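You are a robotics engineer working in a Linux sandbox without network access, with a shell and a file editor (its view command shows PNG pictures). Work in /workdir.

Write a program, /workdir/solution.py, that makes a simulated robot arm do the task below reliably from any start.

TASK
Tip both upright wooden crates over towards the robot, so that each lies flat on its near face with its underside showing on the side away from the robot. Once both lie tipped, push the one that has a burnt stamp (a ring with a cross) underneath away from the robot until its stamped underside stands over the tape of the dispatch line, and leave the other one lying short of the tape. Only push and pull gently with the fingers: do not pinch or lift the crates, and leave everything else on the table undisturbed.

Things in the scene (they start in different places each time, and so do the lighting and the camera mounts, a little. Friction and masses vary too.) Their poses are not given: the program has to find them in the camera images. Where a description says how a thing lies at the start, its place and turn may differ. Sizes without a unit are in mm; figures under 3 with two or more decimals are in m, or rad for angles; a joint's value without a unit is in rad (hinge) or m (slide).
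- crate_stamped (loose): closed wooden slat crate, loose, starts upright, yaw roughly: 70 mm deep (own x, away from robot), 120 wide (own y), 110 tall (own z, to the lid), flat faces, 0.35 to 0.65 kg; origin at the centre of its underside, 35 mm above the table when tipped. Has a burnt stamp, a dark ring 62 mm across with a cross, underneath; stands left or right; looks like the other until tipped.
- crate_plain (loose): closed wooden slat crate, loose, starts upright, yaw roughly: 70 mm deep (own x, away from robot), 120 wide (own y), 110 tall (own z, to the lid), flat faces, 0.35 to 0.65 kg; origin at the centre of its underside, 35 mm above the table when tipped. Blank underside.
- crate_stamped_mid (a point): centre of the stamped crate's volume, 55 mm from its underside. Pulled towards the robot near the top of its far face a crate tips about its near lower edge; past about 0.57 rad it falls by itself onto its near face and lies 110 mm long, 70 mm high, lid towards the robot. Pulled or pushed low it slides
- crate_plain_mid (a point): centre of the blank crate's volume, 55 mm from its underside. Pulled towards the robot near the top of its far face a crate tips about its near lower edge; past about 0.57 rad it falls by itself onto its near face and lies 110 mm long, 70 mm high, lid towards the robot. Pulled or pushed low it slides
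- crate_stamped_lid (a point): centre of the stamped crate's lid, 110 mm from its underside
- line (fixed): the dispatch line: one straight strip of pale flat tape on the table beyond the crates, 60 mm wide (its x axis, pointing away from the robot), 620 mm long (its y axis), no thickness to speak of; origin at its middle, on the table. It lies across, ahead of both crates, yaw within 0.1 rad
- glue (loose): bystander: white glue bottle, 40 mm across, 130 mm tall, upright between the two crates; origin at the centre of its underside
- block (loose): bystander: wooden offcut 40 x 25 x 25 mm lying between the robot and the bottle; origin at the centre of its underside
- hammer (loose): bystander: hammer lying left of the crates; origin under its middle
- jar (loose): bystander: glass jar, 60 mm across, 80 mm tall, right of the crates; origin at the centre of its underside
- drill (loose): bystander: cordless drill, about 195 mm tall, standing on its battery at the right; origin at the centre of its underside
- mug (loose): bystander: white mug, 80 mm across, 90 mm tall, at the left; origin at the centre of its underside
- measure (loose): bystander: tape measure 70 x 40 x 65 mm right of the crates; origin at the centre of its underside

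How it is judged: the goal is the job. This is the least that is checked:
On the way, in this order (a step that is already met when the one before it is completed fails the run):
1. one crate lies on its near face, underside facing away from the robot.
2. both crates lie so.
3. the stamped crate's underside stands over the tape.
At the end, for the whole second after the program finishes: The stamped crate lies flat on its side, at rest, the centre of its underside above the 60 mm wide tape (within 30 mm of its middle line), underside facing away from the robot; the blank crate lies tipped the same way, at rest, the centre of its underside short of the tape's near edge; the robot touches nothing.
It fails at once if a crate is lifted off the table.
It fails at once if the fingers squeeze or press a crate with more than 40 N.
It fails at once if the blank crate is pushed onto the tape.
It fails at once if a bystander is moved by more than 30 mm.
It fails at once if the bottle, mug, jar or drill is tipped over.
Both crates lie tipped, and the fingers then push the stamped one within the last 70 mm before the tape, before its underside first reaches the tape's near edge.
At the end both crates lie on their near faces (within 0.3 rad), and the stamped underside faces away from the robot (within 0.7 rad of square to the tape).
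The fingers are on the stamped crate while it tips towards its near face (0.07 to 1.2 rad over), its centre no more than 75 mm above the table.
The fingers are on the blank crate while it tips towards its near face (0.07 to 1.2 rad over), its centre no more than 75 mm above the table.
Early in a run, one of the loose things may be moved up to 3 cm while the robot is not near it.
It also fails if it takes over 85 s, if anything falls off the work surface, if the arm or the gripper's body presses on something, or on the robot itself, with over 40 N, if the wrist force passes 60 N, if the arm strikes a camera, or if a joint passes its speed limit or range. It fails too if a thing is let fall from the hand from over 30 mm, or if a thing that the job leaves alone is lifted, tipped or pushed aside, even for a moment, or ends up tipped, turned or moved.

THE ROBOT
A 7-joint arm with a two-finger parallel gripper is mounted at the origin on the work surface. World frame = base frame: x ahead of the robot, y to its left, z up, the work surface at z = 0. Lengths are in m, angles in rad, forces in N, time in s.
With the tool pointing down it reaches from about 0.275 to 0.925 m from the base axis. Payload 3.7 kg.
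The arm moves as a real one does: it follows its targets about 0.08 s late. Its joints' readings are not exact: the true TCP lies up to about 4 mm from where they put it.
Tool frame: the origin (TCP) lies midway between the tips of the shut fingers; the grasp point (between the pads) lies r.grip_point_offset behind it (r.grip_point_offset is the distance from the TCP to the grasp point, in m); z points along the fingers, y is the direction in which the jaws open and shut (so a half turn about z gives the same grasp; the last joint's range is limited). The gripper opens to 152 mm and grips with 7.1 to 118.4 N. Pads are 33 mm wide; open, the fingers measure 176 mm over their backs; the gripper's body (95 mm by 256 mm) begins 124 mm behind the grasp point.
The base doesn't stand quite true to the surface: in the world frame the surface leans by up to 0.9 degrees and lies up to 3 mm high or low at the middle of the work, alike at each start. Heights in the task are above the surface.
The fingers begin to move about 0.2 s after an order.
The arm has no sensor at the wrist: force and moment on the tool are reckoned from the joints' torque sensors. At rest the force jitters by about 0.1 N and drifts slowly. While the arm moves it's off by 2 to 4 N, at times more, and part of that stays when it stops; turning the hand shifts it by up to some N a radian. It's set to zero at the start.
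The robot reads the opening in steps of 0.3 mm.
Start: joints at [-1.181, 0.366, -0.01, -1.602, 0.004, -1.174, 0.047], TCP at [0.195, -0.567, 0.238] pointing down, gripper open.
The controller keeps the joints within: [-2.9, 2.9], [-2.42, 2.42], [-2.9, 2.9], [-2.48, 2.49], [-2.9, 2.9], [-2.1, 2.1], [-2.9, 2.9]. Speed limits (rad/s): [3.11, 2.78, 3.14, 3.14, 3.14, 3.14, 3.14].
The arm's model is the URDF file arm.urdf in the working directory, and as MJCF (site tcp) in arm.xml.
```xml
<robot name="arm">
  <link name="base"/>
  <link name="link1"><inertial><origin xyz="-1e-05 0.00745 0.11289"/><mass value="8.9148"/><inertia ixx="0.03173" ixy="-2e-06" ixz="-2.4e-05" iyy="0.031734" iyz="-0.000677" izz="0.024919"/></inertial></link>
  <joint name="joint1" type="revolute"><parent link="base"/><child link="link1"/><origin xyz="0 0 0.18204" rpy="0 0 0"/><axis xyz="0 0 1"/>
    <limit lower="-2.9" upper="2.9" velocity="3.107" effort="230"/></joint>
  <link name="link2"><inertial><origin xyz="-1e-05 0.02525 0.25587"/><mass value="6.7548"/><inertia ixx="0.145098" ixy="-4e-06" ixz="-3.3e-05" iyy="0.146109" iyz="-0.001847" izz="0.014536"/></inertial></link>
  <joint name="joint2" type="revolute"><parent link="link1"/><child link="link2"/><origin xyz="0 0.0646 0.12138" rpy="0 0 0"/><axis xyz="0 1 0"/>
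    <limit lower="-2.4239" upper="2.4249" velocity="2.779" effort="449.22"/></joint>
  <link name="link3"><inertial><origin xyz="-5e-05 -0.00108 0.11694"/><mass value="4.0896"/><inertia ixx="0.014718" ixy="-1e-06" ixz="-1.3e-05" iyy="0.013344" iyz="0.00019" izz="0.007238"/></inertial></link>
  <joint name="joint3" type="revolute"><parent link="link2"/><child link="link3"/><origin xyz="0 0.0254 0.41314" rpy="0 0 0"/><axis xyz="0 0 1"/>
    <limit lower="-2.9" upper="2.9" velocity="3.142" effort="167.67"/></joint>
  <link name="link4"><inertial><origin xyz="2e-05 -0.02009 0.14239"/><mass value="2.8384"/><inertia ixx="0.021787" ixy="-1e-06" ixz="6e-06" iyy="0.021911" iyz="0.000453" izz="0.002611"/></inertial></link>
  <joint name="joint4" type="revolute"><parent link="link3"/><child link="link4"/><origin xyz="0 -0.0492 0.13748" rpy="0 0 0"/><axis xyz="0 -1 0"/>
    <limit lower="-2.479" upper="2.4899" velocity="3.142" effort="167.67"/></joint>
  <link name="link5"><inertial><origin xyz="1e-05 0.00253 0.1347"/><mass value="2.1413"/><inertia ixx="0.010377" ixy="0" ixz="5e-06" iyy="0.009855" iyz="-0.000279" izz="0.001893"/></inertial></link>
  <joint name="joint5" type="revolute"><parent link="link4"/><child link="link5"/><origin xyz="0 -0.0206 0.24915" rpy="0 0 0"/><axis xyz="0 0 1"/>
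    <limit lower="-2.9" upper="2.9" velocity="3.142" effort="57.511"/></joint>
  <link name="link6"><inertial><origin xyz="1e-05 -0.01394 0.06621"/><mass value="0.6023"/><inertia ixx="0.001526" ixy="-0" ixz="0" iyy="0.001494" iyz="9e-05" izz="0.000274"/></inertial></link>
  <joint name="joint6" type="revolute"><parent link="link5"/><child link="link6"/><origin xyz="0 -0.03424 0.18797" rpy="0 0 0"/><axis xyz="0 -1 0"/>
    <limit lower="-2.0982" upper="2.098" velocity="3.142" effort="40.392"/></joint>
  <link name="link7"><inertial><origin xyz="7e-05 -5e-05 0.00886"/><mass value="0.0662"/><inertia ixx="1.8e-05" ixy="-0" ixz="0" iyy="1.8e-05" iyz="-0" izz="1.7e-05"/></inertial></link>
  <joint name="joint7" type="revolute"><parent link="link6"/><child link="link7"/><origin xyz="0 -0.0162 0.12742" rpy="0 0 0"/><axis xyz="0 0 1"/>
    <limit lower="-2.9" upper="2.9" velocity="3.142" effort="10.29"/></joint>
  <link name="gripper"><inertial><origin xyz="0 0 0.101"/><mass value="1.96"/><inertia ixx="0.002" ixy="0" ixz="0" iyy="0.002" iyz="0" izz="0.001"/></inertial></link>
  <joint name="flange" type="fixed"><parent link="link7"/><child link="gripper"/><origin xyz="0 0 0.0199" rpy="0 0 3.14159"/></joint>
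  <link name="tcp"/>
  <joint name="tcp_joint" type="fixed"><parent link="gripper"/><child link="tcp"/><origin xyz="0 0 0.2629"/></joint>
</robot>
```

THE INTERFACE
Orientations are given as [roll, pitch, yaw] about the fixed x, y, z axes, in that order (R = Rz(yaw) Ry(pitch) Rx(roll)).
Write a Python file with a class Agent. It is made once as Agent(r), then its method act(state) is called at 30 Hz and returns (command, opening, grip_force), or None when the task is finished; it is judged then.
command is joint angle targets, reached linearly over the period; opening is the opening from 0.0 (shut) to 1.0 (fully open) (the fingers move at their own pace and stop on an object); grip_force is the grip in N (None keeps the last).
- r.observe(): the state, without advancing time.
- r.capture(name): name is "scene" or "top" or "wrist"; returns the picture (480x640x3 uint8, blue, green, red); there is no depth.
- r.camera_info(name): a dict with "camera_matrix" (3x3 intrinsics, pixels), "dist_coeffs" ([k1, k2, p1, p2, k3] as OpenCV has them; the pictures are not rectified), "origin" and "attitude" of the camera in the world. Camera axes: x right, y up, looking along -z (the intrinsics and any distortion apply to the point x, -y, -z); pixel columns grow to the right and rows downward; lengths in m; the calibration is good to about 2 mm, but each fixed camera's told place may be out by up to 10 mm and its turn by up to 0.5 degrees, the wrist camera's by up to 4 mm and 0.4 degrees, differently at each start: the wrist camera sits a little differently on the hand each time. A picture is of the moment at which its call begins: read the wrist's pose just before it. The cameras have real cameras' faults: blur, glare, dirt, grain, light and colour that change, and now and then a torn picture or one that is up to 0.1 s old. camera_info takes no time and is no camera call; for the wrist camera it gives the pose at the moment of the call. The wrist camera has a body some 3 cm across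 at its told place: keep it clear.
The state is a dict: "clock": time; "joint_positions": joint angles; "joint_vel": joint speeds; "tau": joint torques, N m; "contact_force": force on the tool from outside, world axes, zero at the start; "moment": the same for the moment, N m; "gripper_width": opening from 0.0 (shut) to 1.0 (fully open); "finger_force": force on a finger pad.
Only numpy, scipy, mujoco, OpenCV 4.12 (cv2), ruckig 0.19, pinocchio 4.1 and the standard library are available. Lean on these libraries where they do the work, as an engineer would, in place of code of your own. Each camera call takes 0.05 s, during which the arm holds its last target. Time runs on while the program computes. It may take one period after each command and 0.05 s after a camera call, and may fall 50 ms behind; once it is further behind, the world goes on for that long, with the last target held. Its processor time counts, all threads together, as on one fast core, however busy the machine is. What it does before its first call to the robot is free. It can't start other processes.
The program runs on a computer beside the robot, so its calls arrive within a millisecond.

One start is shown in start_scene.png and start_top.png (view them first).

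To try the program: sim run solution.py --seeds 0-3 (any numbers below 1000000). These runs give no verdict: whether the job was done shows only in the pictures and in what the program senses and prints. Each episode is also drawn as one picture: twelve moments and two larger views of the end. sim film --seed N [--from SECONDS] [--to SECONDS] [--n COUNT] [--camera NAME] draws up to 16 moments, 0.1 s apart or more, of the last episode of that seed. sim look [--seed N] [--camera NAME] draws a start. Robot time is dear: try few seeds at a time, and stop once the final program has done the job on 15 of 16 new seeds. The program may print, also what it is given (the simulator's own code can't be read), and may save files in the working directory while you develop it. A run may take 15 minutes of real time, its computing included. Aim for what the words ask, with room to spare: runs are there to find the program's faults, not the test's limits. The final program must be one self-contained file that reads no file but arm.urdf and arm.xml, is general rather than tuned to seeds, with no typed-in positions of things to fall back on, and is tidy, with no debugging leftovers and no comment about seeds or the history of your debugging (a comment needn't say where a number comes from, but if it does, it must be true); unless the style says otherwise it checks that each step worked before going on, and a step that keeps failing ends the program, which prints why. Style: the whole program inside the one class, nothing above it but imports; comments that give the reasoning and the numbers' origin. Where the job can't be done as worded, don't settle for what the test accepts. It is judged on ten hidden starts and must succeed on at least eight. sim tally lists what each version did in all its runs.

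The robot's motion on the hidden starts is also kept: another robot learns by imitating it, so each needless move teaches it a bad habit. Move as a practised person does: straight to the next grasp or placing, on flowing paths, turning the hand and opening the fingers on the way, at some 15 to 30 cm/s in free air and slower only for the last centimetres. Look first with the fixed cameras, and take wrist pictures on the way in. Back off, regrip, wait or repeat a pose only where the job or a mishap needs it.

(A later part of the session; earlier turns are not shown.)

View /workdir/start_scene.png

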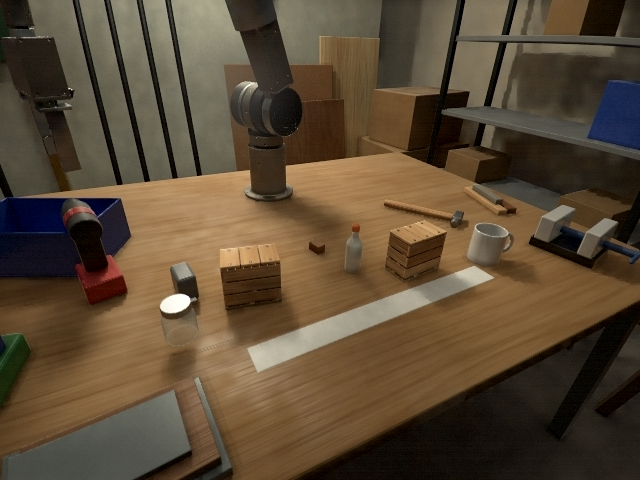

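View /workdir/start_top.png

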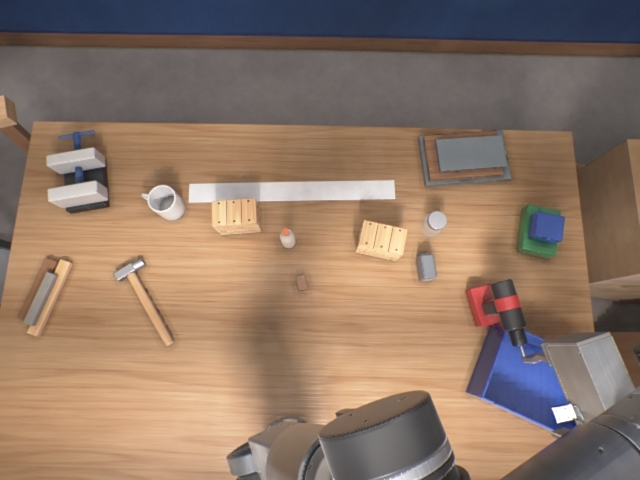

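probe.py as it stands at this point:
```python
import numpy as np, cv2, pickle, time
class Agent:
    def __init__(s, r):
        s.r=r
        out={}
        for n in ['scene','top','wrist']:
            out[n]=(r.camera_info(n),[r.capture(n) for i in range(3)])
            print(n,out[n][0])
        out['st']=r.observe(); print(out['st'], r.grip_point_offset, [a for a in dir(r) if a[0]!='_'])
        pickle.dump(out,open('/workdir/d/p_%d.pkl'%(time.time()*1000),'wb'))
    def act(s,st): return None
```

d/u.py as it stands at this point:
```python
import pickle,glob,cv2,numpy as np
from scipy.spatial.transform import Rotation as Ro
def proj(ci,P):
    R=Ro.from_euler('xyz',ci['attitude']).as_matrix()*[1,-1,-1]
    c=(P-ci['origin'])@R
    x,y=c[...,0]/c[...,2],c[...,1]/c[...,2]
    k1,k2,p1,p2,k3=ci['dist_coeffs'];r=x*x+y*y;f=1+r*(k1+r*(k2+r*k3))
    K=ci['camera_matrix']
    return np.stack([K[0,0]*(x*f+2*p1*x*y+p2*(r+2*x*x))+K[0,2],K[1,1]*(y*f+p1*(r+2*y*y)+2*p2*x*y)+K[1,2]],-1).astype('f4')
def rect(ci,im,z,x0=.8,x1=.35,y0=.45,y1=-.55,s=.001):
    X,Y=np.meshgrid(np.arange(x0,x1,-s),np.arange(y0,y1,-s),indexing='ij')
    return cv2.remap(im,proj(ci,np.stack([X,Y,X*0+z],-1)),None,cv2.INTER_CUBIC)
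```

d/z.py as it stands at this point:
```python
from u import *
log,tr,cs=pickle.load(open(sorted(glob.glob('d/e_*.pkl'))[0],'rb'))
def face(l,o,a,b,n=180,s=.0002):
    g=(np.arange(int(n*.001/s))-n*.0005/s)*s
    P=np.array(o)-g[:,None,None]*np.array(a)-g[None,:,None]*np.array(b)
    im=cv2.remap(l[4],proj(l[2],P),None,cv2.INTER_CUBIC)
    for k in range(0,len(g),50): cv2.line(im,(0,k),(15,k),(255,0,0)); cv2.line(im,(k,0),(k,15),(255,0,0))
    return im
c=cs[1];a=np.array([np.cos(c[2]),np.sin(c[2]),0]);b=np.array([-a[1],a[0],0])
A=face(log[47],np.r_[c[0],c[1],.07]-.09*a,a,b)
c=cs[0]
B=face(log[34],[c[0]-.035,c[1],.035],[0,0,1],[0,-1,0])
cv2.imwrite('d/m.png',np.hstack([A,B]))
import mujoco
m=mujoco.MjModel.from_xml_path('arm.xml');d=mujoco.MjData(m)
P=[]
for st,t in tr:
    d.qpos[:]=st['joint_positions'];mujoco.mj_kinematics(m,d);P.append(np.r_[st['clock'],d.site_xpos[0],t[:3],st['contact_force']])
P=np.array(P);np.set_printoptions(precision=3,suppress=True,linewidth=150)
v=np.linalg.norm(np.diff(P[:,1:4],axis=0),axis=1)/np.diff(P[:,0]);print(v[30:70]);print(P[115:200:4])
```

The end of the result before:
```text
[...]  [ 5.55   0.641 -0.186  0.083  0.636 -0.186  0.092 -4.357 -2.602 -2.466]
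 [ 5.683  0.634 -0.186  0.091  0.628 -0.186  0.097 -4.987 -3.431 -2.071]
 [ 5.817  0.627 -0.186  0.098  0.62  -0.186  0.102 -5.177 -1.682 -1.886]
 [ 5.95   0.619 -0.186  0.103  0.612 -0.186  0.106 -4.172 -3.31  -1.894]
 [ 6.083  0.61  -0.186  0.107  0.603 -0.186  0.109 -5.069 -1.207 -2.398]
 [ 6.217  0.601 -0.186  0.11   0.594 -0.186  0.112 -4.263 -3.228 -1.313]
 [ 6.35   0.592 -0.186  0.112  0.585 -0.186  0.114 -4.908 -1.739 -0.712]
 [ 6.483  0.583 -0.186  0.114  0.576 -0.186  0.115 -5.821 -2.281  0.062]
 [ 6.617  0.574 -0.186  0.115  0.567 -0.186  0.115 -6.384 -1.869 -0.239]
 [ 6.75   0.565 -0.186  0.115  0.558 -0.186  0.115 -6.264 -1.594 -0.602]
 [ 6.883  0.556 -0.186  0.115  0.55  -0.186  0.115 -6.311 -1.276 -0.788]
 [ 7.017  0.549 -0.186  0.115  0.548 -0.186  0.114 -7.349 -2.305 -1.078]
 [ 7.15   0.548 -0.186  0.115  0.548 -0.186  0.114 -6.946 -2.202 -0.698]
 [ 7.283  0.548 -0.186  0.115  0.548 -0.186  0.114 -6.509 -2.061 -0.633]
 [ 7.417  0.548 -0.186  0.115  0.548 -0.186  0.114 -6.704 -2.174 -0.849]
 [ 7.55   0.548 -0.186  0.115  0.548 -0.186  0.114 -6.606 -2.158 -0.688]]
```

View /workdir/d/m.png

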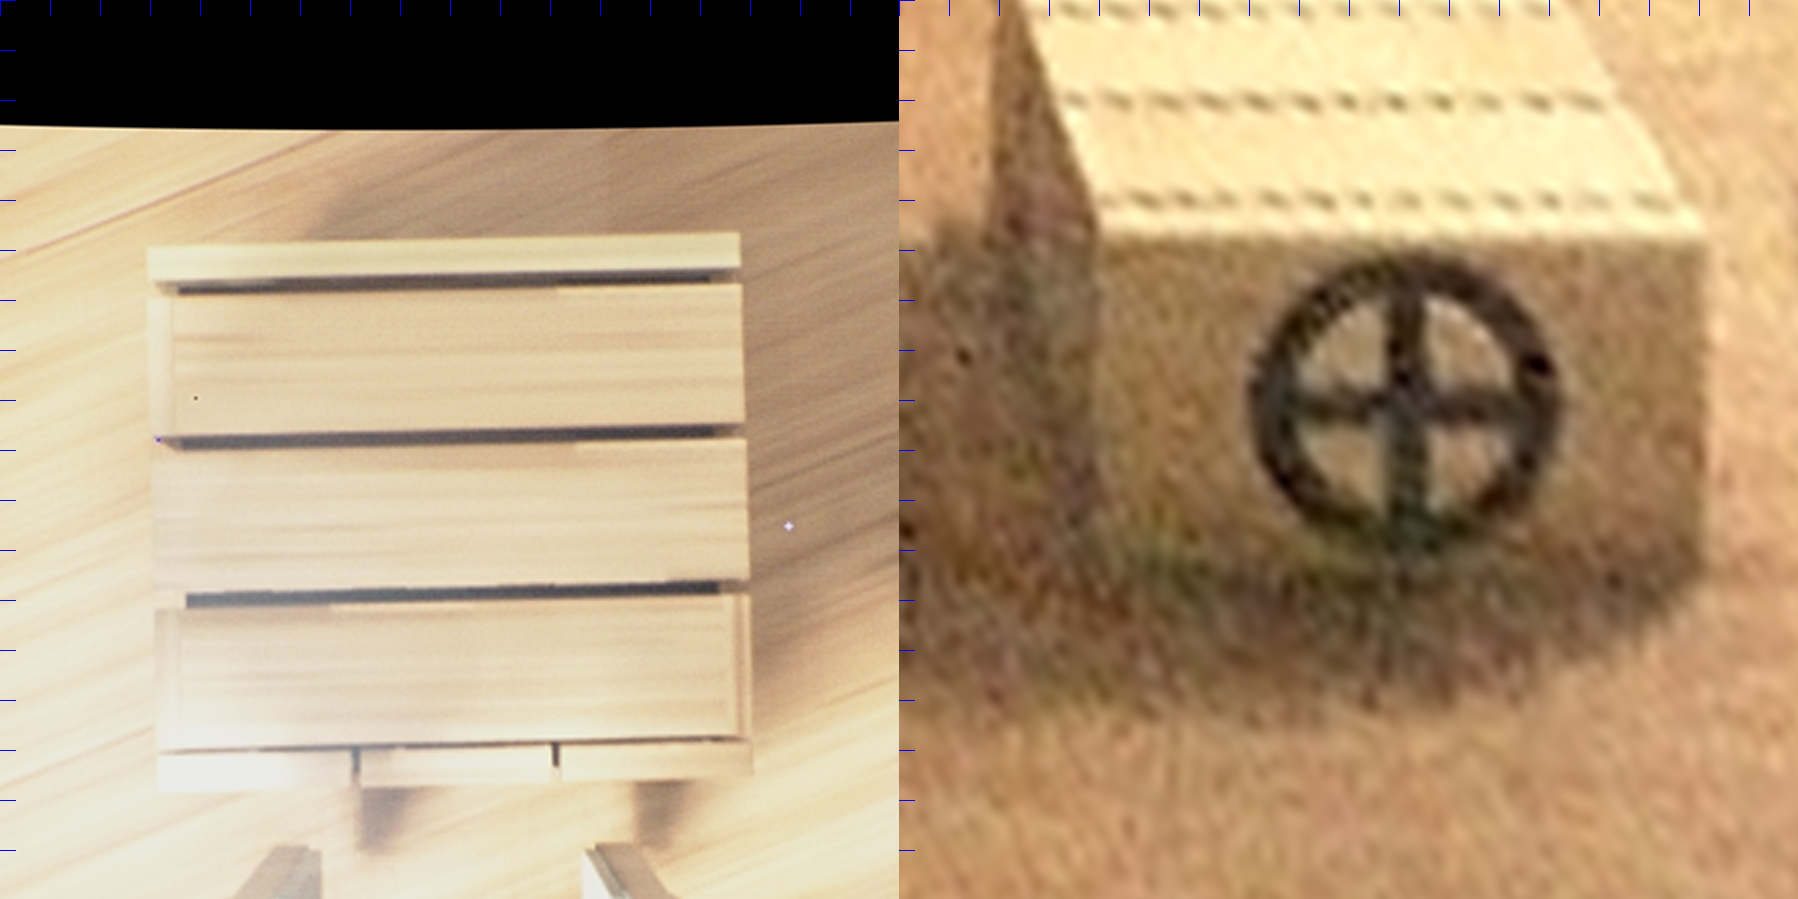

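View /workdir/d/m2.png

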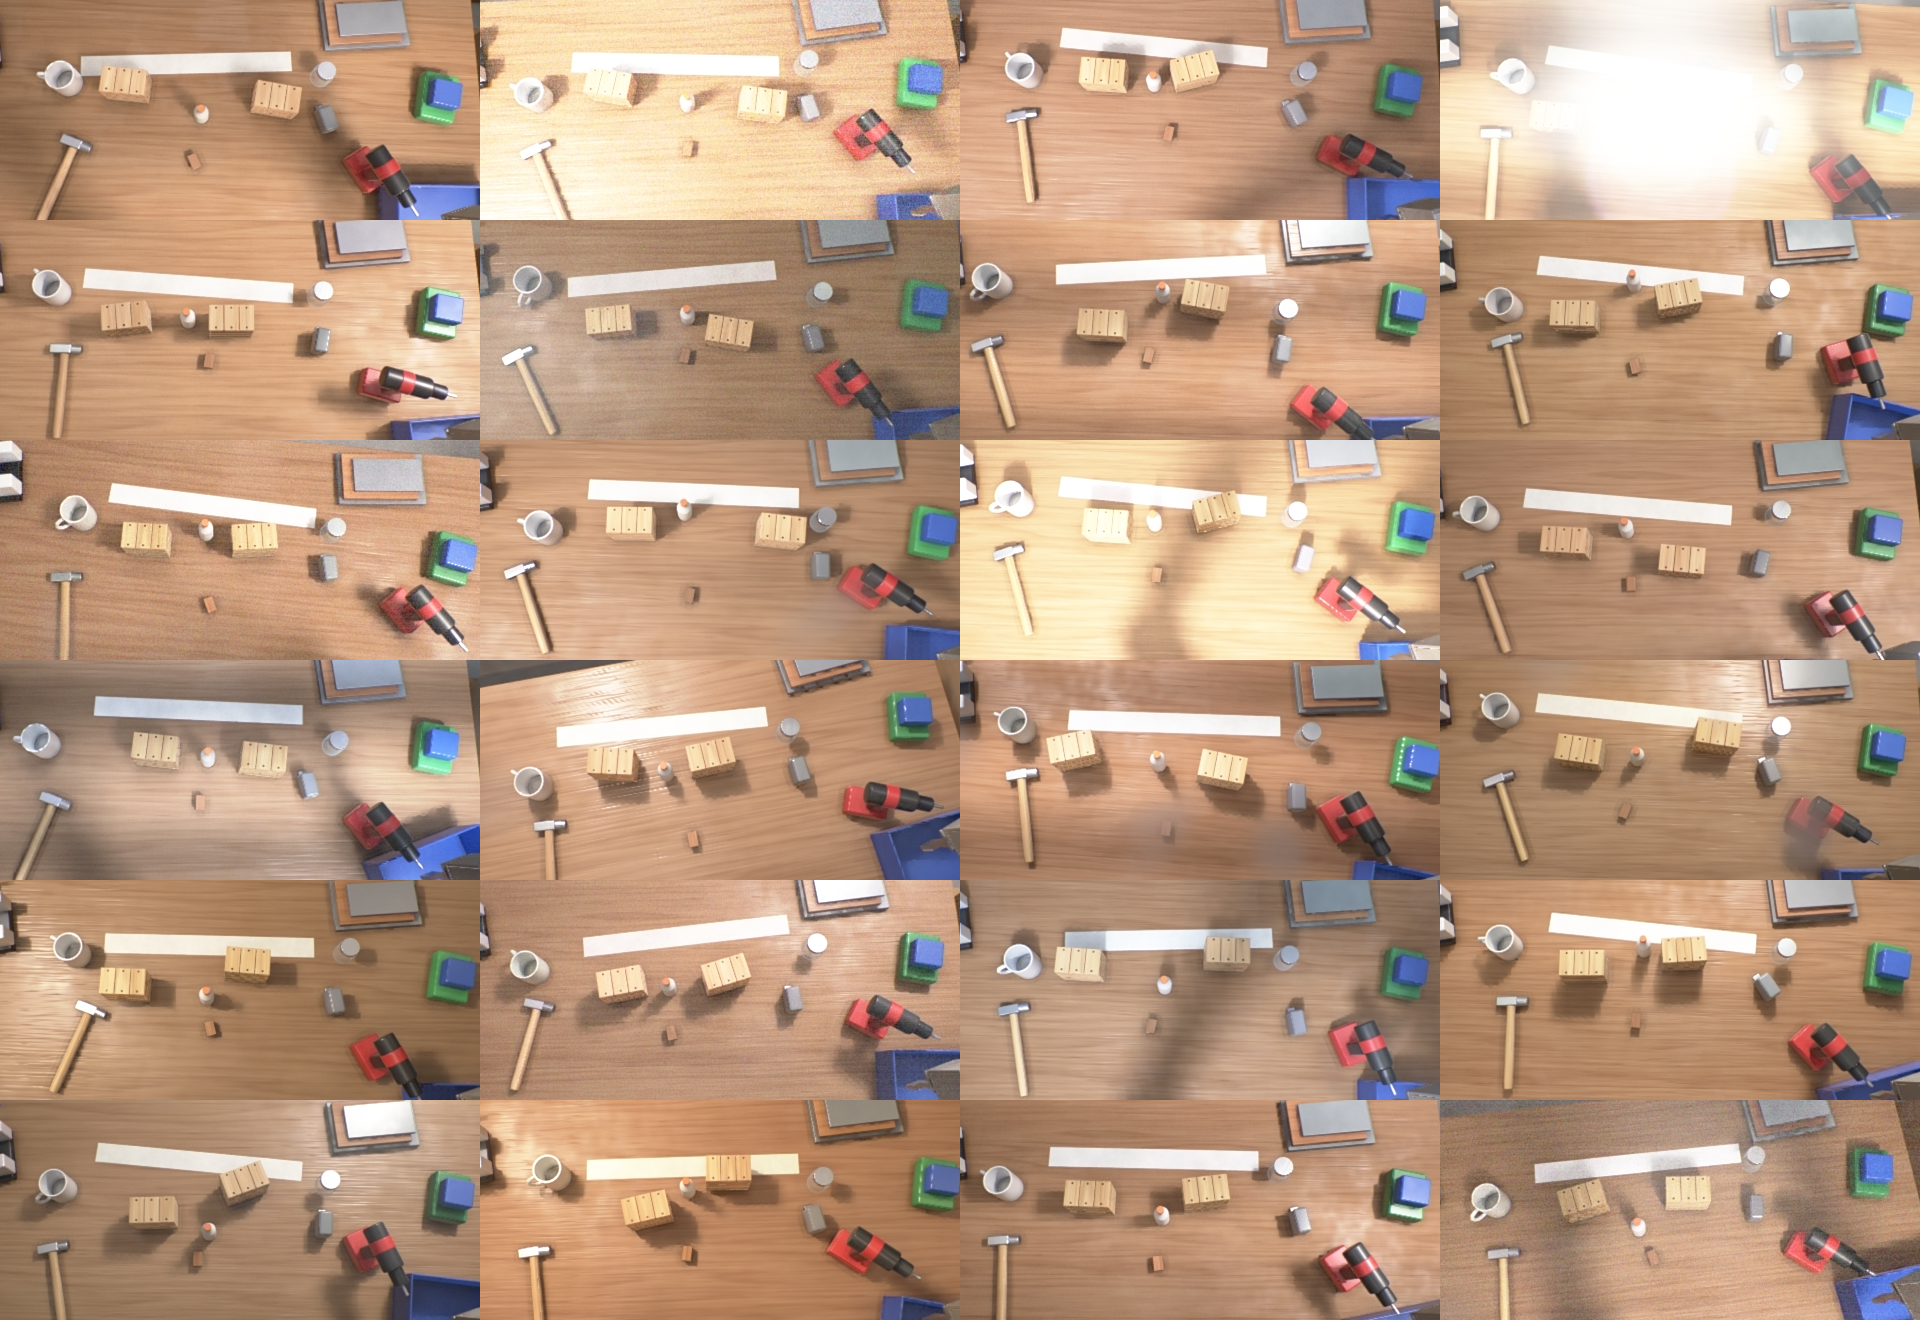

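```bash
cd /workdir; for s in $(seq 8 31); do sim look --seed $s --camera scene >/dev/null; done
python3 -c "
import cv2,numpy as np
I=[cv2.imread(f'pics/look_{i}.png')[170:390,100:580] for i in range(34,58)]
cv2.imwrite('d/m2.png',np.vstack([np.hstack(I[k:k+4]) for k in range(0,24,4)]))"
cat > probe.py <<'E'
import numpy as np, pickle, time
class Agent:
    def __init__(s, r):
        out={n:(r.camera_info(n),[r.capture(n) for i in range(2)]) for n in ['scene','top']}
        pickle.dump(out,open('/workdir/d/p_%d.pkl'%(time.time()*1000),'wb'))
    def act(s,st): return None
E
sim run probe.py --seeds 9-13 | grep seed;  sim run probe.py --seeds 18 | grep seed
```

View /workdir/d/m2.png

```text
seed 9: ran (1.5 s)
seed 10: ran (1.5 s)
seed 11: ran (1.5 s)
seed 12: ran (1.5 s)
seed 13: ran (1.5 s)
seed 18: ran (1.5 s)
```

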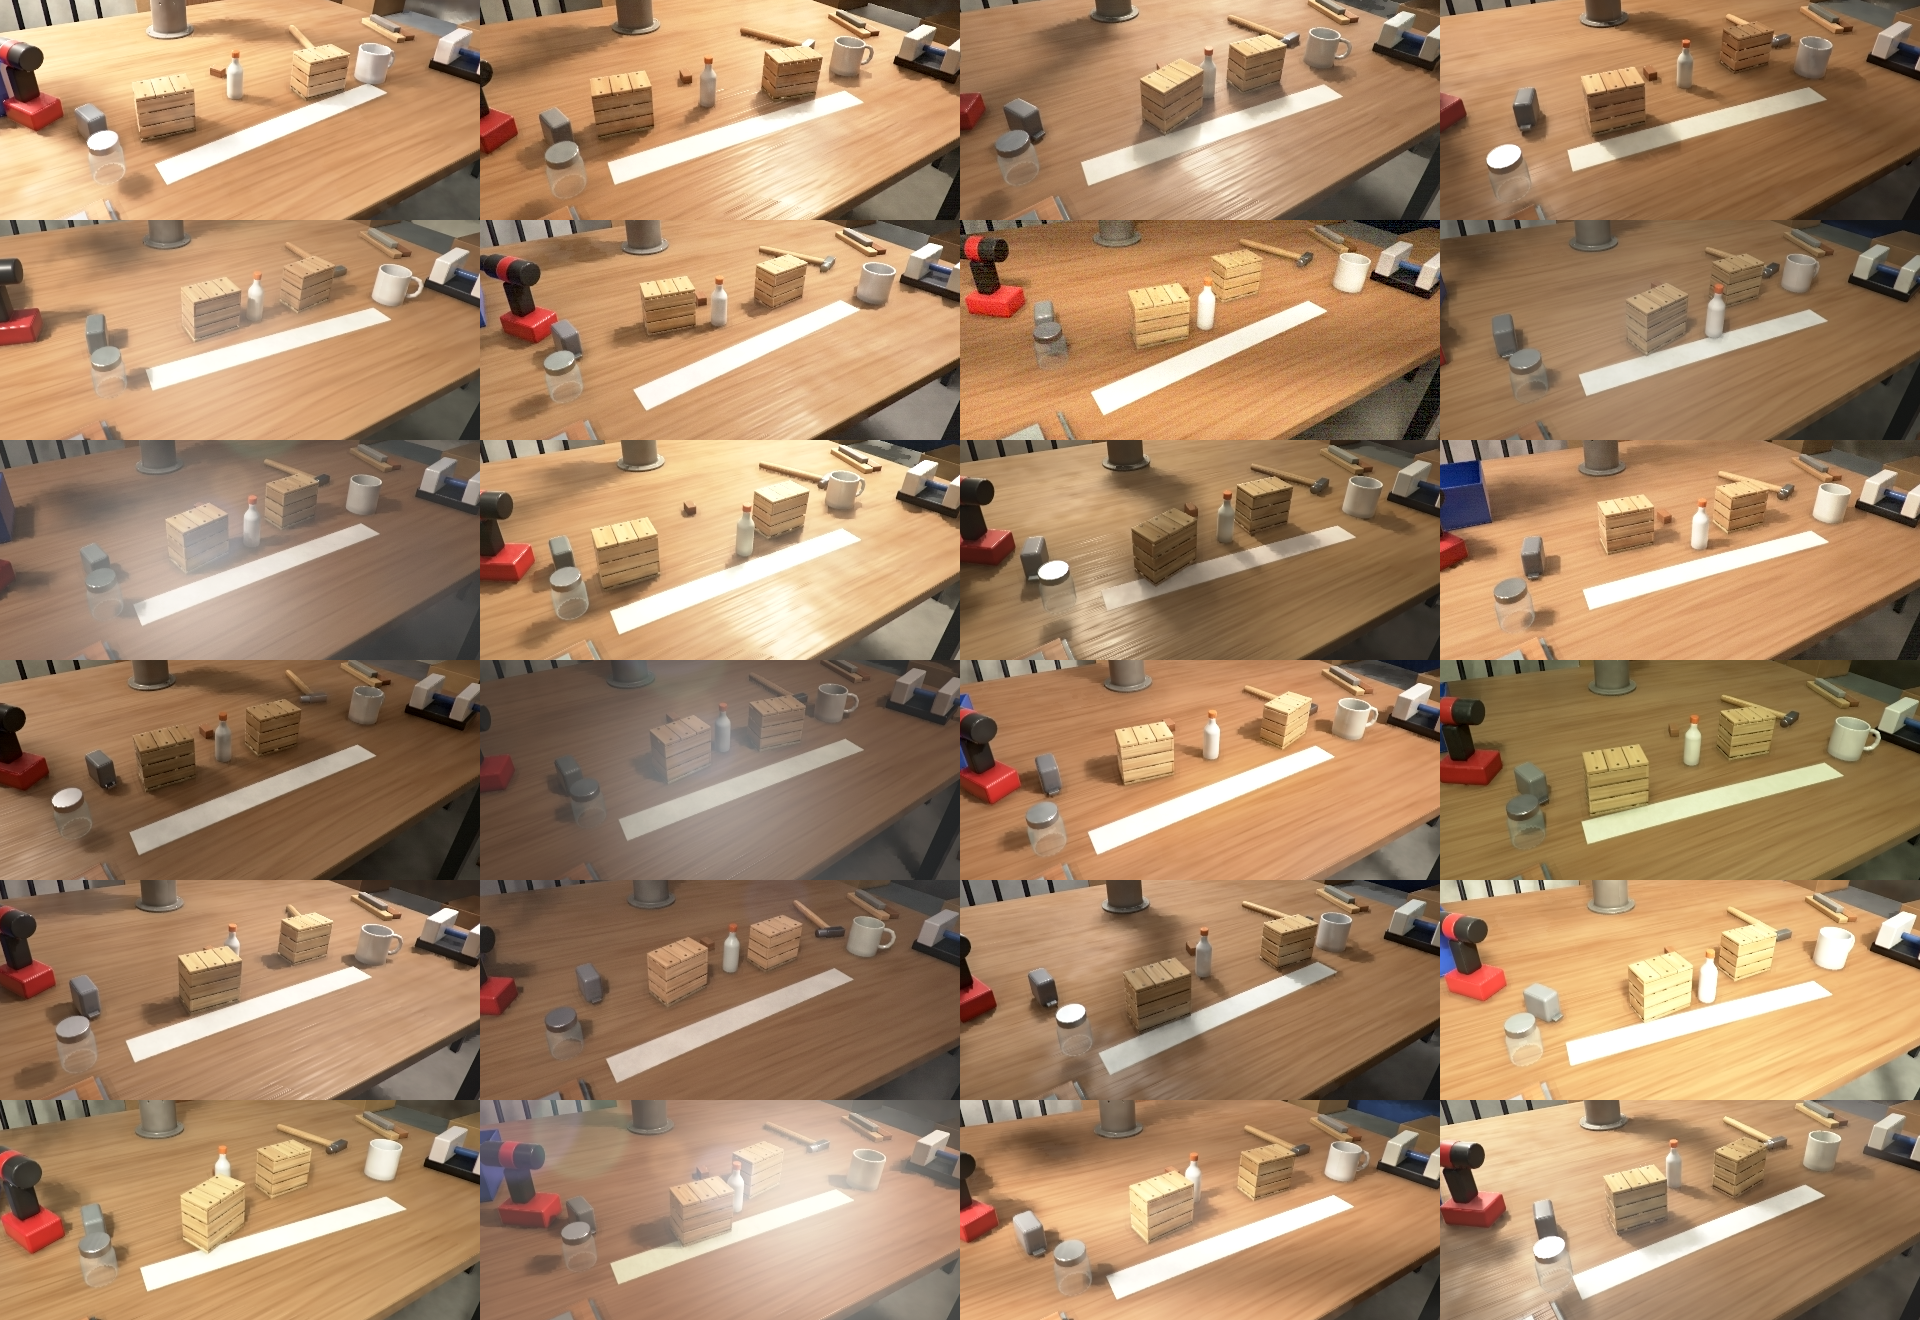

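```bash
cd /workdir; cat > solution.py <<'E'
from collections import deque

import cv2
import mujoco
import numpy as np
from scipy.spatial.transform import Rotation


class Agent:
    """Tips both crates towards the robot, then pushes the stamped one to the tape.

    The fixed cameras say roughly where things are, the wrist camera corrects
    that on the way in, and the scene camera checks each tip and reads the stamp.
    The hand points down throughout, both fingers on the same face of a crate.

    A pose is (x, y, yaw) of a thing's centre on the table; u runs along its yaw,
    away from the robot, and v to its left. A hand point is (x, y, z, yaw).
    """

    class Failed(Exception):
        """A step did not work, and trying again did not help."""

    PERIOD = 1 / 30
    TRIES = 3

    # Sizes from the task.
    DEPTH, WIDTH, HEIGHT = 0.070, 0.120, 0.110
    TAPE_WIDTH, TAPE_LENGTH = 0.060, 0.620
    STAMP_RADIUS = 0.031
    HALF_PAD = 0.0165
    # The crate's markings, measured in rectified camera pictures.
    SIDE_GAPS = (0.0085, 0.040, 0.072)  # heights of the dark gaps between slats
    LID_GAP = 0.020                     # the lid's two gaps, either side of its middle
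    NAIL_U, NAIL_V = 0.026, 0.040
    STAMP_STROKE = 0.008
    WRIST_ROWS = 305                    # below this row the wrist camera sees the gripper

    # Fingers 45 mm apart steer a pushed crate yet stay well inside its width.
    OPENING, GRIP = 0.3, 10.0
    # Fingertip heights.
    Z_START = 0.245   # clears the drill (195 mm) on the way from the start
    Z_CROSS = 0.200   # clears the bottle (130 mm), with a wide view for the wrist camera
    Z_CLEAR = 0.140   # clears an upright crate
    Z_HOVER = 0.100   # clears a lying crate
    Z_HOOK = 0.092    # high on the far face so that the crate tips, with 18 mm of overlap
    Z_PUSH = 0.045    # low enough to slide a lying crate, and above the hammer's head
    GAP = 0.018       # room left on descending: about twice the camera's and arm's errors
    # A crate falls by itself past 0.57 rad; the rest covers errors in its place.
    TIP_ANGLE = 0.85
    FAST, SLOW, CONTACT = 0.26, 0.14, 0.07
    # A crate needs under 7 N and the reading is off by up to 8 N in free motion;
    # anything near the 40 N limit means that the fingers have hit something.
    FORCE_LIMIT = 25.0
    # Least scores at which a crate, the tape and the stamp count as seen.
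    CRATE_SEEN, TAPE_SEEN, STAMP_SEEN = 0.45, 0.3, 0.5

    def __init__(self, r):
        cv2.setNumThreads(1)
        self.r = r
        self.model = mujoco.MjModel.from_xml_path("arm.xml")
        self.data = mujoco.MjData(self.model)
        self.lines = {lying: self._crate_lines(lying) for lying in (False, True)}
        self.state = r.observe()
        self.q = np.array(self.state["joint_positions"])
        # A lead point runs along the route and the hand is sent to its average
        # over the last 0.37 s, which evens out starts, stops and changes of plan.
        self.lead = self._hand()
        self.route = deque()
        self.weights = np.hanning(13)[1:-1] / np.hanning(13).sum()
        self.trail = deque([self.lead] * len(self.weights), len(self.weights))
        self.job = self._job()

    def act(self, state):
        self.state = state
        try:
            next(self.job)
        except StopIteration:
            return None
        except self.Failed as why:
            print(f"Stopped at {state['clock']:.1f} s: {why}")
            return None
        if self.route:
            self.lead = self.route.popleft()
        self.trail.append(self.lead)
        return self._solve(self.weights @ np.array(self.trail)), self.OPENING, self.GRIP

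    #JOB

    # ---------------------------------------------------------------- vision

    def _picture(self, name):
        """A picture with its camera's place, optical axes and lens."""
        info = self.r.camera_info(name)
        return self._view(name, info, self.r.capture(name))

    def _view(self, name, info, image):
        axes = Rotation.from_euler("xyz", info["attitude"]).as_matrix() * [1, -1, -1]
        return {"image": image[:self.WRIST_ROWS] if name == "wrist" else image,
                "origin": np.array(info["origin"]), "axes": axes,
                "matrix": np.array(info["camera_matrix"]), "lens": info["dist_coeffs"]}

    @staticmethod
    def _project(view, points):
        """Pixel columns and rows of world points (cv2.projectPoints is too slow for this many)."""
        local = ((points.reshape(-1, 3) - view["origin"]) @ view["axes"]).T.astype(np.float32)
        x, y = np.clip(local[:2] / local[2], -1.3, 1.3)
        k1, k2, p1, p2, k3 = map(float, view["lens"])
        (fx, _, cx), (_, fy, cy), _ = view["matrix"].tolist()
        r2 = x * x + y * y
        radial = 1 + r2 * (k1 + r2 * (k2 + r2 * k3))
        column = fx * (x * radial + 2 * p1 * x * y + p2 * (r2 + 2 * x * x)) + cx
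        row = fy * (y * radial + 2 * p2 * x * y + p1 * (r2 + 2 * y * y)) + cy
        return column.reshape(points.shape[:-1]), row.reshape(points.shape[:-1])

    @staticmethod
    def _world(pose, u, v, z):
        """World points of (u, v, z) in a pose's frame; all arguments broadcast."""
        x, y, yaw = pose
        c, s = np.cos(yaw), np.sin(yaw)
        return np.stack(np.broadcast_arrays(x + c * u - s * v, y + s * u + c * v, z), -1)

    @staticmethod
    def _local(pose, point):
        """(u, v) of a world point in a pose's frame."""
        dx, dy = point[0] - pose[0], point[1] - pose[1]
        c, s = np.cos(pose[2]), np.sin(pose[2])
        return c * dx + s * dy, c * dy - s * dx

    def _crate_lines(self, lying):
        """The crate's edges and dark marks: (ends, normals of the faces beside it, dark)."""
        half = np.array([self.DEPTH, self.WIDTH, self.HEIGHT]) / 2
        eye = np.eye(3)
        lines = []
        for along, a, b in ((0, 1, 2), (1, 2, 0), (2, 0, 1)):
            for na in (eye[a], -eye[a]):
                for nb in (eye[b], -eye[b]):
                    lines.append(((na + nb) * half, eye[along] * half, na, nb, False))
        for across, along in ((0, 1), (1, 0)):
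            for n in (eye[across], -eye[across]):
                for z in self.SIDE_GAPS:
                    lines.append((n * half + eye[2] * (z - half[2]), eye[along] * half, n, n, True))
        for side in (-1, 1):
            lines.append(([0, side * self.LID_GAP, half[2]], eye[0] * half, eye[2], eye[2], True))
            for v in (-self.NAIL_V, 0, self.NAIL_V):
                lines.append(([side * self.NAIL_U, v, half[2]], eye[0] * 0.001, eye[2], eye[2], True))
        middle, reach, n1, n2, dark = (np.array(column) for column in zip(*lines))
        turn = Rotation.from_euler("y", -np.pi / 2 if lying else 0).as_matrix().T
        ends = np.stack([middle - 0.8 * reach, middle + 0.8 * reach], 1) @ turn
        ends[..., 2] += half[0] if lying else half[2]
        return ends, np.stack([n1, n2], 1) @ turn, dark

    def _crate_scores(self, view, poses, lying, spacing):
        """How well each pose's lines fit the picture, from 0 to 1.

        Each line is compared with its two flanks, `spacing` away: an edge should
        part two colours and a gap or nail be darker than both. Contrast is taken
        relative to what is usual nearby, so exposure and haze matter little.
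        """
        ends, normals, dark = self.lines[lying]
        centre = poses.mean(0)
        sight = np.r_[self._local(centre, view["origin"]), view["origin"][2]] - ends.mean(1)
        distance = np.linalg.norm(sight, axis=1)
        facing = np.einsum("lfk,lk->lf", normals, sight).max(1) / distance
        shown = facing > 0.15
        ends, dark = ends[shown], dark[shown]
        # Faces seen at a slant count less, and so do the small nails.
        length = np.linalg.norm(ends[:, 1] - ends[:, 0], axis=1)
        weight = np.minimum(facing[shown], 0.5) * np.where(length < 0.01, 0.5, 1)

        flank = max(1.4, spacing * view["matrix"][0, 0] / distance.mean())
        image = cv2.GaussianBlur(view["image"].astype(np.float32), (0, 0), 0.45 * flank)
        column, row = self._project(view, self._world(poses.T[..., None, None], *np.moveaxis(ends, -1, 0)))
        dc, dr = column[..., 1] - column[..., 0], row[..., 1] - row[..., 0]
        scale = flank / np.maximum(np.hypot(dc, dr), 1e-3)
        bands = np.zeros((3,) + dc.shape + (3,), np.float32)
        stations = np.linspace(0, 1, 6).tolist()
        for band, side in zip(bands, (-1, 0, 1)):
            c0, r0 = column[..., 0] + side * scale * dr, row[..., 0] - side * scale * dc
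            for t in stations:
                band += cv2.remap(image, c0 + t * dc, r0 + t * dr, cv2.INTER_LINEAR,
                                  borderMode=cv2.BORDER_REPLICATE)
        left, middle, right = bands / len(stations)
        grey = np.full(3, 1 / 3, np.float32)
        edge = np.abs(left - right) @ grey
        hollow = np.minimum((left - middle) @ grey, (right - middle) @ grey)
        return np.where(dark, 3 * np.maximum(hollow, 0), edge), weight / weight.sum(), edge

    def _find_crate(self, view, guess, lying, reach=(0.05, 0.05, 0.16)):
        """The best crate pose within `reach` (u, v, yaw) of a guess, and its score."""
        usual = None
        for step in (0.005, 0.0012):
            spans = [np.arange(-round(r / s), round(r / s) + 1) * s
                     for r, s in zip(reach, (step, step, 16 * step))]
            u, v, yaw = (a.ravel() for a in np.meshgrid(*spans))
            poses = self._world(guess, u, v, guess[2] + yaw)
            contrast, weight, edge = self._crate_scores(view, poses, lying, max(0.0025, 0.8 * step))
            if usual is None:
                usual = 2 * np.median(edge[::7]) + 0.5
            scores = (contrast / (contrast + usual)) @ weight
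            guess, reach = poses[scores.argmax()], (step, step, 16 * step)
        return guess, float(scores.max())

    def _find_tape(self, view, guess, reach):
        """The best tape pose within `reach` (u, v, yaw) of a guess, and its score.

        The tape is a band with more blue in it than the wood on both sides.
        """
        step = 0.003
        half_width, half_length = (round(s / 2 / step) for s in (self.TAPE_WIDTH, self.TAPE_LENGTH))
        flank = 3
        nu, nv = round(reach[0] / step), round(reach[1] / step)
        edge = half_width + flank
        u = np.arange(-nu - edge, nu + edge + 1)[:, None] * step
        v = np.arange(-nv - half_length, nv + half_length + 1, 4)[None] * step
        blue, _, red = cv2.split(cv2.blur(view["image"].astype(np.float32), (3, 3)) + 5)
        pale = np.log(blue) - 0.5 * np.log(red)
        best = (guess, -1.0)
        for yaw in guess[2] + np.arange(-reach[2], reach[2] + 1e-6, 0.0125):
            frame = (guess[0], guess[1], yaw)
            flat = cv2.remap(pale, *self._project(view, self._world(frame, u, v, 0)),
                             cv2.INTER_LINEAR, borderValue=np.nan)
            rise = cv2.blur(np.nan_to_num(flat[2 * flank:] - flat[:-2 * flank]), (1, flank))
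            band = np.clip(np.minimum(rise[:-2 * half_width], -rise[2 * half_width:]), 0, None)
            total = np.cumsum(band / (band + 0.05), 1)
            count = half_length // 2
            scores = (total[:, count:] - total[:, :-count]) / count
            i, j = np.unravel_index(scores.argmax(), scores.shape)
            if scores[i, j] > best[1]:
                best = self._world(frame, (i - nu) * step, (4 * j - nv) * step, yaw), float(scores[i, j])
        return best

    def _stamp_score(self, view, pose):
        """How like a ring with a cross the underside of a lying crate looks, up to 1."""
        step, slack = 0.002, 0.012
        a = np.arange(-0.034, 0.0341, step)
        radius = np.hypot(a[:, None], a)
        arm = np.minimum(abs(a[:, None]), abs(a))
        burnt = (radius < self.STAMP_RADIUS) & ((radius > self.STAMP_RADIUS - self.STAMP_STROKE)
                                                | (arm < self.STAMP_STROKE / 2))
        template = cv2.GaussianBlur(1 - burnt.astype(np.float32), (0, 0), 1)
        b = np.arange(a[0] - slack, a[-1] + slack + 1e-6, step)
        face = self._world(pose, self.HEIGHT / 2, b[None], self.DEPTH / 2 + b[:, None])
        patch = cv2.remap(view["image"], *self._project(view, face), cv2.INTER_LINEAR)
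        return float(cv2.matchTemplate(patch.mean(2, dtype=np.float32), template, cv2.TM_CCOEFF_NORMED).max())
E
cat > d/t.py <<'E'
import sys,time;sys.path.insert(0,'.')
from u import *
from solution import Agent
np.set_printoptions(precision=3,suppress=True,linewidth=170)
cv2.setNumThreads(1)
A=Agent.__new__(Agent);A.lines={l:A._crate_lines(l) for l in (False,True)}
E
cat > d/z.py <<'E'
from t import *
for f in sorted(glob.glob('d/p_*.pkl')):
    o=pickle.load(open(f,'rb'))
    for n in('top','scene'):
        V=A._view(n,o[n][0],o[n][1][0]);t=time.time()
        tp,s=A._find_tape(V,(.65,0,0),(.28,.2,.15));t1=time.time()
        out=[]
        for side in(-1,1):
            out.append(A._find_crate(V,A._world(tp,-.13,side*.17,0),False,(.09,.14,.4)))
        print(n,tp,round(s,2),*[(p,round(s,2),np.array(A._local(tp,p))) for p,s in out],'%.2f %.2f'%(t1-t,time.time()-t1))
log,tr,cs=pickle.load(open(sorted(glob.glob('d/e_*.pkl'))[0],'rb'))
for i,l in enumerate(log):
    V=A._view(l[0],l[2],l[4]);c=np.array(cs[0 if i<19 else 1][:3]);t=time.time()
    a=A._find_crate(V,c,False);t=time.time()-t
    b=A._find_crate(V,A._world(c,-.09,0,c[2]),True);t1=time.time()
    tp=A._find_tape(V,(.735,-.02,-.05),(.05,.01,.04));t1=time.time()-t1
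    print(i,l[0],l[1],a[0],'%.2f'%a[1],b[0],'%.2f'%b[1],'stamp %.2f'%A._stamp_score(V,b[0]),tp[0],'%.2f'%tp[1],'%.3f %.3f'%(t,t1))
E
python3 d/z.py | sed 's/array//g'
```

```text
Traceback (most recent call last):
  File "/workdir/d/z.py", line 9, in <module>
    out.append(A._find_crate(V,A._world(tp,-.13,side*.17,0),False,(.09,.14,.4)))
               ~~~~~~~~~~~~~^^^^^^^^^^^^^^^^^^^^^^^^^^^^^^^^^^^^^^^^^^^^^^^^^^^
  File "/workdir/solution.py", line 196, in _find_crate
    contrast, weight, edge = self._crate_scores(view, poses, lying, max(0.0025, 0.8 * step))
                             ~~~~~~~~~~~~~~~~~~^^^^^^^^^^^^^^^^^^^^^^^^^^^^^^^^^^^^^^^^^^^^^
  File "/workdir/solution.py", line 180, in _crate_scores
    band += cv2.remap(image, c0 + t * dc, r0 + t * dr, cv2.INTER_LINEAR,
            ~~~~~~~~~^^^^^^^^^^^^^^^^^^^^^^^^^^^^^^^^^^^^^^^^^^^^^^^^^^^
cv2.error: OpenCV(4.12.0) /io/opencv/modules/imgproc/src/imgwarp.cpp:1821: error: (-215:Assertion failed) ((map1.type() == CV_32FC2 || map1.type() == CV_16SC2) && map2.empty()) || (map1.type() == CV_32FC1 && map2.type() == CV_32FC1) in function 'remap'
```

```bash
cd /workdir; sed -i 's|flank = max(1.4, spacing \* view\["matrix"\]\[0, 0\] / distance.mean())|flank = max(1.4, float(spacing * view["matrix"][0, 0] / distance.mean()))|' solution.py; python3 d/z.py | sed 's/array//g'
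```

```text
top [0.706 0.044 0.088] 0.69 (([ 0.626, -0.225, -0.16 ]), 0.78, ([-0.104, -0.261])) (([0.621, 0.223, 0.141]), 0.75, ([-0.07 ,  0.185])) 0.05 0.91
scene [0.723 0.022 0.1  ] 0.87 (([ 0.648, -0.246, -0.163]), 0.69, ([-0.102, -0.26 ])) (([0.637, 0.201, 0.141]), 0.56, ([-0.068,  0.186])) 0.04 1.08
top [ 0.729 -0.019 -0.125] 0.87 (([ 0.583, -0.185,  0.   ]), 0.79, ([-0.125, -0.183])) (([ 0.654,  0.168, -0.362]), 0.76, ([-0.098,  0.176])) 0.04 0.39
scene [ 0.711 -0.027 -0.1  ] 0.88 (([ 0.565, -0.183,  0.   ]), 0.66, ([-0.129, -0.17 ])) (([ 0.634,  0.177, -0.342]), 0.58, ([-0.096,  0.195])) 0.04 0.63
top [ 0.731 -0.004 -0.087] 0.79 (([ 0.58 , -0.229, -0.198]), 0.73, ([-0.131, -0.238])) (([ 0.652,  0.189, -0.221]), 0.65, ([-0.096,  0.185])) 0.04 0.44
scene [ 0.713 -0.001 -0.062] 0.9 (([ 0.566, -0.233, -0.179]), 0.82, ([-0.132, -0.241])) (([ 0.634,  0.188, -0.202]), 0.62, ([-0.09 ,  0.184])) 0.04 0.60
top [ 0.736 -0.015 -0.075] 0.8 (([ 0.649, -0.106,  0.298]), 0.79, ([-0.08 , -0.097])) (([ 0.631,  0.142, -0.042]), 0.79, ([-0.116,  0.15 ])) 0.06 0.41
scene [ 0.742 -0.016 -0.075] 0.88 (([ 0.654, -0.101,  0.259]), 0.73, ([-0.082, -0.091])) (([ 0.635,  0.151, -0.038]), 0.6, ([-0.119,  0.158])) 0.04 0.52
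top [ 0.703  0.036 -0.062] 0.91 (([ 0.583, -0.091,  0.   ]), 0.85, ([-0.112, -0.134])) (([0.587, 0.195, 0.099]), 0.71, ([-0.127,  0.152])) 0.04 0.44
scene [ 0.715  0.023 -0.062] 0.9 (([ 0.598, -0.104,  0.019]), 0.67, ([-0.108, -0.134])) (([0.604, 0.175, 0.141]), 0.45, ([-0.12 ,  0.145])) 0.04 0.55
top [ 0.683  0.    -0.087] 0.27 (([ 0.585, -0.186, -0.118]), 0.54, ([-0.081, -0.194])) (([ 0.511,  0.241, -0.019]), 0.7, ([-0.193,  0.225])) 0.04 0.41
scene [ 0.694 -0.013 -0.087] 0.93 (([ 0.594, -0.195, -0.118]), 0.83, ([-0.084, -0.19 ])) (([ 0.521,  0.229, -0.019]), 0.6, ([-0.194,  0.226])) 0.04 0.51
top [0.727 0.021 0.075] 0.9 (([ 0.55 , -0.128, -0.179]), 0.87, ([-0.188, -0.136])) (([0.584, 0.194, 0.099]), 0.83, ([-0.129,  0.184])) 0.04 0.40
scene [0.718 0.02  0.075] 0.91 (([ 0.541, -0.134, -0.198]), 0.77, ([-0.188, -0.141])) (([0.577, 0.184, 0.08 ]), 0.59, ([-0.128,  0.174])) 0.04 0.94
top [ 0.708  0.01  -0.087] 0.73 (([ 0.648, -0.139,  0.278]), 0.73, ([-0.047, -0.154])) (([ 0.601,  0.161, -0.042]), 0.73, ([-0.12 ,  0.141])) 0.04 0.47
scene [ 0.726  0.01  -0.062] 0.83 (([ 0.662, -0.148,  0.278]), 0.57, ([-0.054, -0.162])) (([ 0.618,  0.151, -0.061]), 0.55, ([-0.117,  0.133])) 0.04 0.55
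0 top start [ 0.583 -0.185 -0.   ] 0.74 [ 0.519 -0.226  0.08 ] 0.52 stamp 0.31 [ 0.732 -0.017 -0.09 ] 0.83 0.029 0.007
1 scene start [ 0.565 -0.184 -0.   ] 0.63 [ 0.504 -0.166 -0.019] 0.41 stamp 0.15 [ 0.71  -0.027 -0.09 ] 0.87 0.032 0.007
2 wrist mv [ 0.575 -0.182  0.019] 0.35 [ 0.477 -0.209  0.022] 0.33 stamp 0.25 [ 0.713 -0.028 -0.065] 0.26 0.033 0.005
3 wrist mv [ 0.575 -0.18   0.019] 0.39 [ 0.476 -0.197  0.122] 0.31 stamp 0.29 [ 0.711 -0.028 -0.052] 0.28 0.032 0.006
4 wrist mv [ 0.576 -0.18   0.019] 0.50 [ 0.487 -0.235  0.179] 0.39 stamp 0.13 [ 0.711 -0.028 -0.052] 0.34 0.027 0.006
5 wrist mv [ 0.575 -0.181  0.019] 0.49 [ 0.509 -0.21   0.038] 0.31 stamp 0.07 [ 0.711 -0.028 -0.052] 0.36 0.025 0.008
6 wrist mv [ 0.575 -0.181  0.019] 0.47 [ 0.477 -0.206 -0.042] 0.32 stamp 0.17 [ 0.711 -0.028 -0.052] 0.40 0.039 0.007
7 wrist mv [ 0.575 -0.181  0.019] 0.45 [ 0.518 -0.207 -0.   ] 0.30 stamp 0.05 [ 0.711 -0.028 -0.052] 0.26 0.042 0.006
8 wrist mv [ 0.577 -0.181  0.019] 0.58 [ 0.479 -0.161  0.141] 0.31 stamp 0.33 [ 0.713 -0.028 -0.065] 0.52 0.027 0.006
9 wrist mv [ 0.577 -0.181  0.019] 0.55 [ 0.478 -0.151  0.08 ] 0.32 stamp 0.16 [ 0.713 -0.028 -0.065] 0.50 0.029 0.006
10 wrist mv [ 0.575 -0.182  0.019] 0.56 [ 0.479 -0.171 -0.019] 0.32 stamp 0.02 [ 0.713 -0.027 -0.077] 0.57 0.025 0.006
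11 wrist mv [ 0.577 -0.182  0.019] 0.61 [ 0.451 -0.151  0.157] 0.29 stamp 0.13 [ 0.713 -0.027 -0.077] 0.55 0.020 0.006
12 wrist mv [ 0.577 -0.182  0.019] 0.59 [ 0.477 -0.234  0.16 ] 0.35 stamp 0.15 [ 0.713 -0.028 -0.065] 0.63 0.020 0.006
13 wrist mv [ 0.588 -0.169  0.019] 0.56 [ 0.476 -0.133  0.237] 0.34 stamp 0.30 [ 0.713 -0.027 -0.077] 0.66 0.021 0.008
14 wrist mv [ 0.587 -0.17   0.022] 0.50 [ 0.519 -0.235 -0.038] 0.42 stamp 0.26 [ 0.713 -0.027 -0.077] 0.70 0.024 0.006
15 wrist mv [ 0.586 -0.17   0.019] 0.53 [ 0.52  -0.219  0.042] 0.43 stamp 0.11 [ 0.716 -0.028 -0.077] 0.70 0.020 0.006
16 wrist tipped [ 0.553 -0.232 -0.08 ] 0.37 [ 0.495 -0.201  0.019] 0.57 stamp 0.27 [ 0.713 -0.027 -0.077] 0.65 0.022 0.006
17 scene tipped [ 0.554 -0.19  -0.08 ] 0.34 [ 0.479 -0.172 -0.019] 0.55 stamp 0.85 [ 0.71  -0.027 -0.09 ] 0.88 0.030 0.007
18 top tipped [ 0.548 -0.219  0.058] 0.31 [ 0.506 -0.176 -0.118] 0.56 stamp 0.34 [ 0.736 -0.005 -0.09 ] 0.49 0.025 0.007
19 wrist mv [ 0.638  0.169 -0.322] 0.38 [ 0.631  0.21  -0.437] 0.35 stamp 0.04 [ 0.716 -0.028 -0.077] 0.76 0.028 0.006
20 wrist mv [ 0.642  0.174 -0.363] 0.36 [ 0.617  0.184 -0.2  ] 0.35 stamp 0.10 [ 0.716 -0.028 -0.077] 0.82 0.029 0.006
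21 wrist mv [ 0.639  0.17  -0.322] 0.39 [ 0.622  0.203 -0.283] 0.35 stamp 0.30 [ 0.716 -0.028 -0.077] 0.71 0.028 0.006
22 wrist mv [ 0.639  0.17  -0.302] 0.42 [ 0.625  0.205 -0.28 ] 0.32 stamp 0.31 [ 0.717 -0.016 -0.077] 0.84 0.028 0.006
23 wrist mv [ 0.645  0.176 -0.341] 0.45 [ 0.624  0.201 -0.261] 0.40 stamp 0.25 [ 0.717 -0.016 -0.077] 0.83 0.030 0.005
24 wrist mv [ 0.64   0.169 -0.302] 0.40 [ 0.627  0.197 -0.379] 0.38 stamp 0.06 [ 0.717 -0.016 -0.077] 0.74 0.032 0.006
25 wrist mv [ 0.641  0.172 -0.341] 0.39 [ 0.62   0.198 -0.322] 0.39 stamp 0.36 [ 0.717 -0.015 -0.09 ] 0.86 0.034 0.006
26 wrist mv [ 0.645  0.172 -0.341] 0.38 [ 0.619  0.199 -0.341] 0.38 stamp 0.40 [ 0.717 -0.015 -0.09 ] 0.83 0.033 0.007
27 wrist mv [ 0.645  0.17  -0.341] 0.31 [ 0.614  0.196 -0.501] 0.37 stamp 0.16 [ 0.717 -0.015 -0.09 ] 0.74 0.033 0.006
28 wrist mv [ 0.645  0.127 -0.44 ] 0.30 [ 0.601  0.143 -0.261] 0.41 stamp 0.24 [ 0.717 -0.015 -0.09 ] 0.84 0.032 0.006
29 wrist mv [ 0.649  0.13  -0.482] 0.29 [ 0.615  0.204 -0.421] 0.40 stamp 0.35 [ 0.72  -0.016 -0.077] 0.89 0.030 0.006
30 wrist mv [ 0.673  0.121 -0.203] 0.29 [ 0.605  0.172 -0.501] 0.45 stamp -0.00 [ 0.72  -0.016 -0.077] 0.83 0.026 0.006
31 wrist mv [ 0.642  0.172 -0.338] 0.27 [ 0.608  0.174 -0.398] 0.45 stamp 0.22 [ 0.72  -0.016 -0.09 ] 0.86 0.028 0.006
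32 wrist mv [ 0.654  0.14  -0.36 ] 0.23 [ 0.607  0.184 -0.2  ] 0.48 stamp 0.34 [ 0.72  -0.016 -0.09 ] 0.83 0.028 0.006
33 wrist tipped [ 0.627  0.193 -0.558] 0.24 [ 0.554  0.19  -0.338] 0.46 stamp 0.21 [ 0.718 -0.003 -0.09 ] 0.74 0.024 0.006
34 scene tipped [ 0.611  0.157 -0.44 ] 0.37 [ 0.545  0.212 -0.402] 0.53 stamp 0.17 [ 0.71  -0.027 -0.09 ] 0.88 0.031 0.007
35 top tipped [ 0.623  0.201 -0.482] 0.36 [ 0.569  0.201 -0.322] 0.74 stamp 0.27 [ 0.722 -0.028 -0.09 ] 0.65 0.028 0.007
36 wrist mv [ 0.627  0.195 -0.539] 0.27 [ 0.554  0.19  -0.338] 0.47 stamp 0.16 [ 0.718 -0.003 -0.09 ] 0.70 0.022 0.006
37 wrist mv [ 0.627  0.195 -0.539] 0.29 [ 0.554  0.19  -0.338] 0.48 stamp 0.13 [ 0.718 -0.003 -0.09 ] 0.66 0.022 0.005
38 wrist mv [ 0.601  0.151 -0.597] 0.32 [ 0.55   0.18  -0.338] 0.53 stamp 0.03 [ 0.718 -0.003 -0.09 ] 0.66 0.022 0.006
39 wrist mv [ 0.622  0.183 -0.242] 0.31 [ 0.551  0.181 -0.338] 0.52 stamp 0.06 [ 0.715 -0.003 -0.09 ] 0.56 0.022 0.006
40 wrist mv [ 0.599  0.15  -0.418] 0.35 [ 0.552  0.183 -0.318] 0.59 stamp 0.06 [ 0.715 -0.003 -0.09 ] 0.45 0.021 0.005
41 wrist mv [ 0.6    0.152 -0.299] 0.31 [ 0.552  0.185 -0.318] 0.61 stamp 0.06 [ 0.715 -0.003 -0.09 ] 0.35 0.022 0.006
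42 wrist mv [ 0.604  0.177 -0.36 ] 0.33 [ 0.553  0.186 -0.318] 0.70 stamp 0.31 [ 0.718 -0.004 -0.077] 0.24 0.022 0.005
43 wrist mv [ 0.592  0.155 -0.28 ] 0.30 [ 0.588  0.193 -0.36 ] 0.51 stamp 0.11 [ 0.724 -0.004 -0.052] 0.14 0.022 0.006
44 wrist hover [ 0.602  0.181 -0.363] 0.26 [ 0.543  0.159 -0.318] 0.65 stamp 0.31 [ 0.702 -0.005 -0.015] 0.00 0.026 0.006
45 scene hover [ 0.611  0.157 -0.36 ] 0.34 [ 0.544  0.209 -0.36 ] 0.55 stamp 0.22 [ 0.71  -0.027 -0.09 ] 0.87 0.031 0.007
46 top hover [ 0.709  0.206 -0.52 ] 0.31 [ 0.57   0.201 -0.341] 0.68 stamp 0.27 [ 0.729 -0.016 -0.09 ] 0.89 0.028 0.007
47 wrist low [ 0.622  0.169 -0.302] 0.32 [ 0.541  0.156 -0.338] 0.68 stamp 0.23 [ 0.683 -0.024 -0.09 ] 0.00 0.030 0.005
48 scene low [ 0.609  0.154 -0.283] 0.35 [ 0.545  0.208 -0.36 ] 0.54 stamp 0.13 [ 0.71  -0.027 -0.09 ] 0.86 0.030 0.007
49 top low [ 0.709  0.205 -0.539] 0.31 [ 0.57   0.201 -0.341] 0.62 stamp 0.24 [ 0.726 -0.016 -0.09 ] 0.90 0.027 0.007
```

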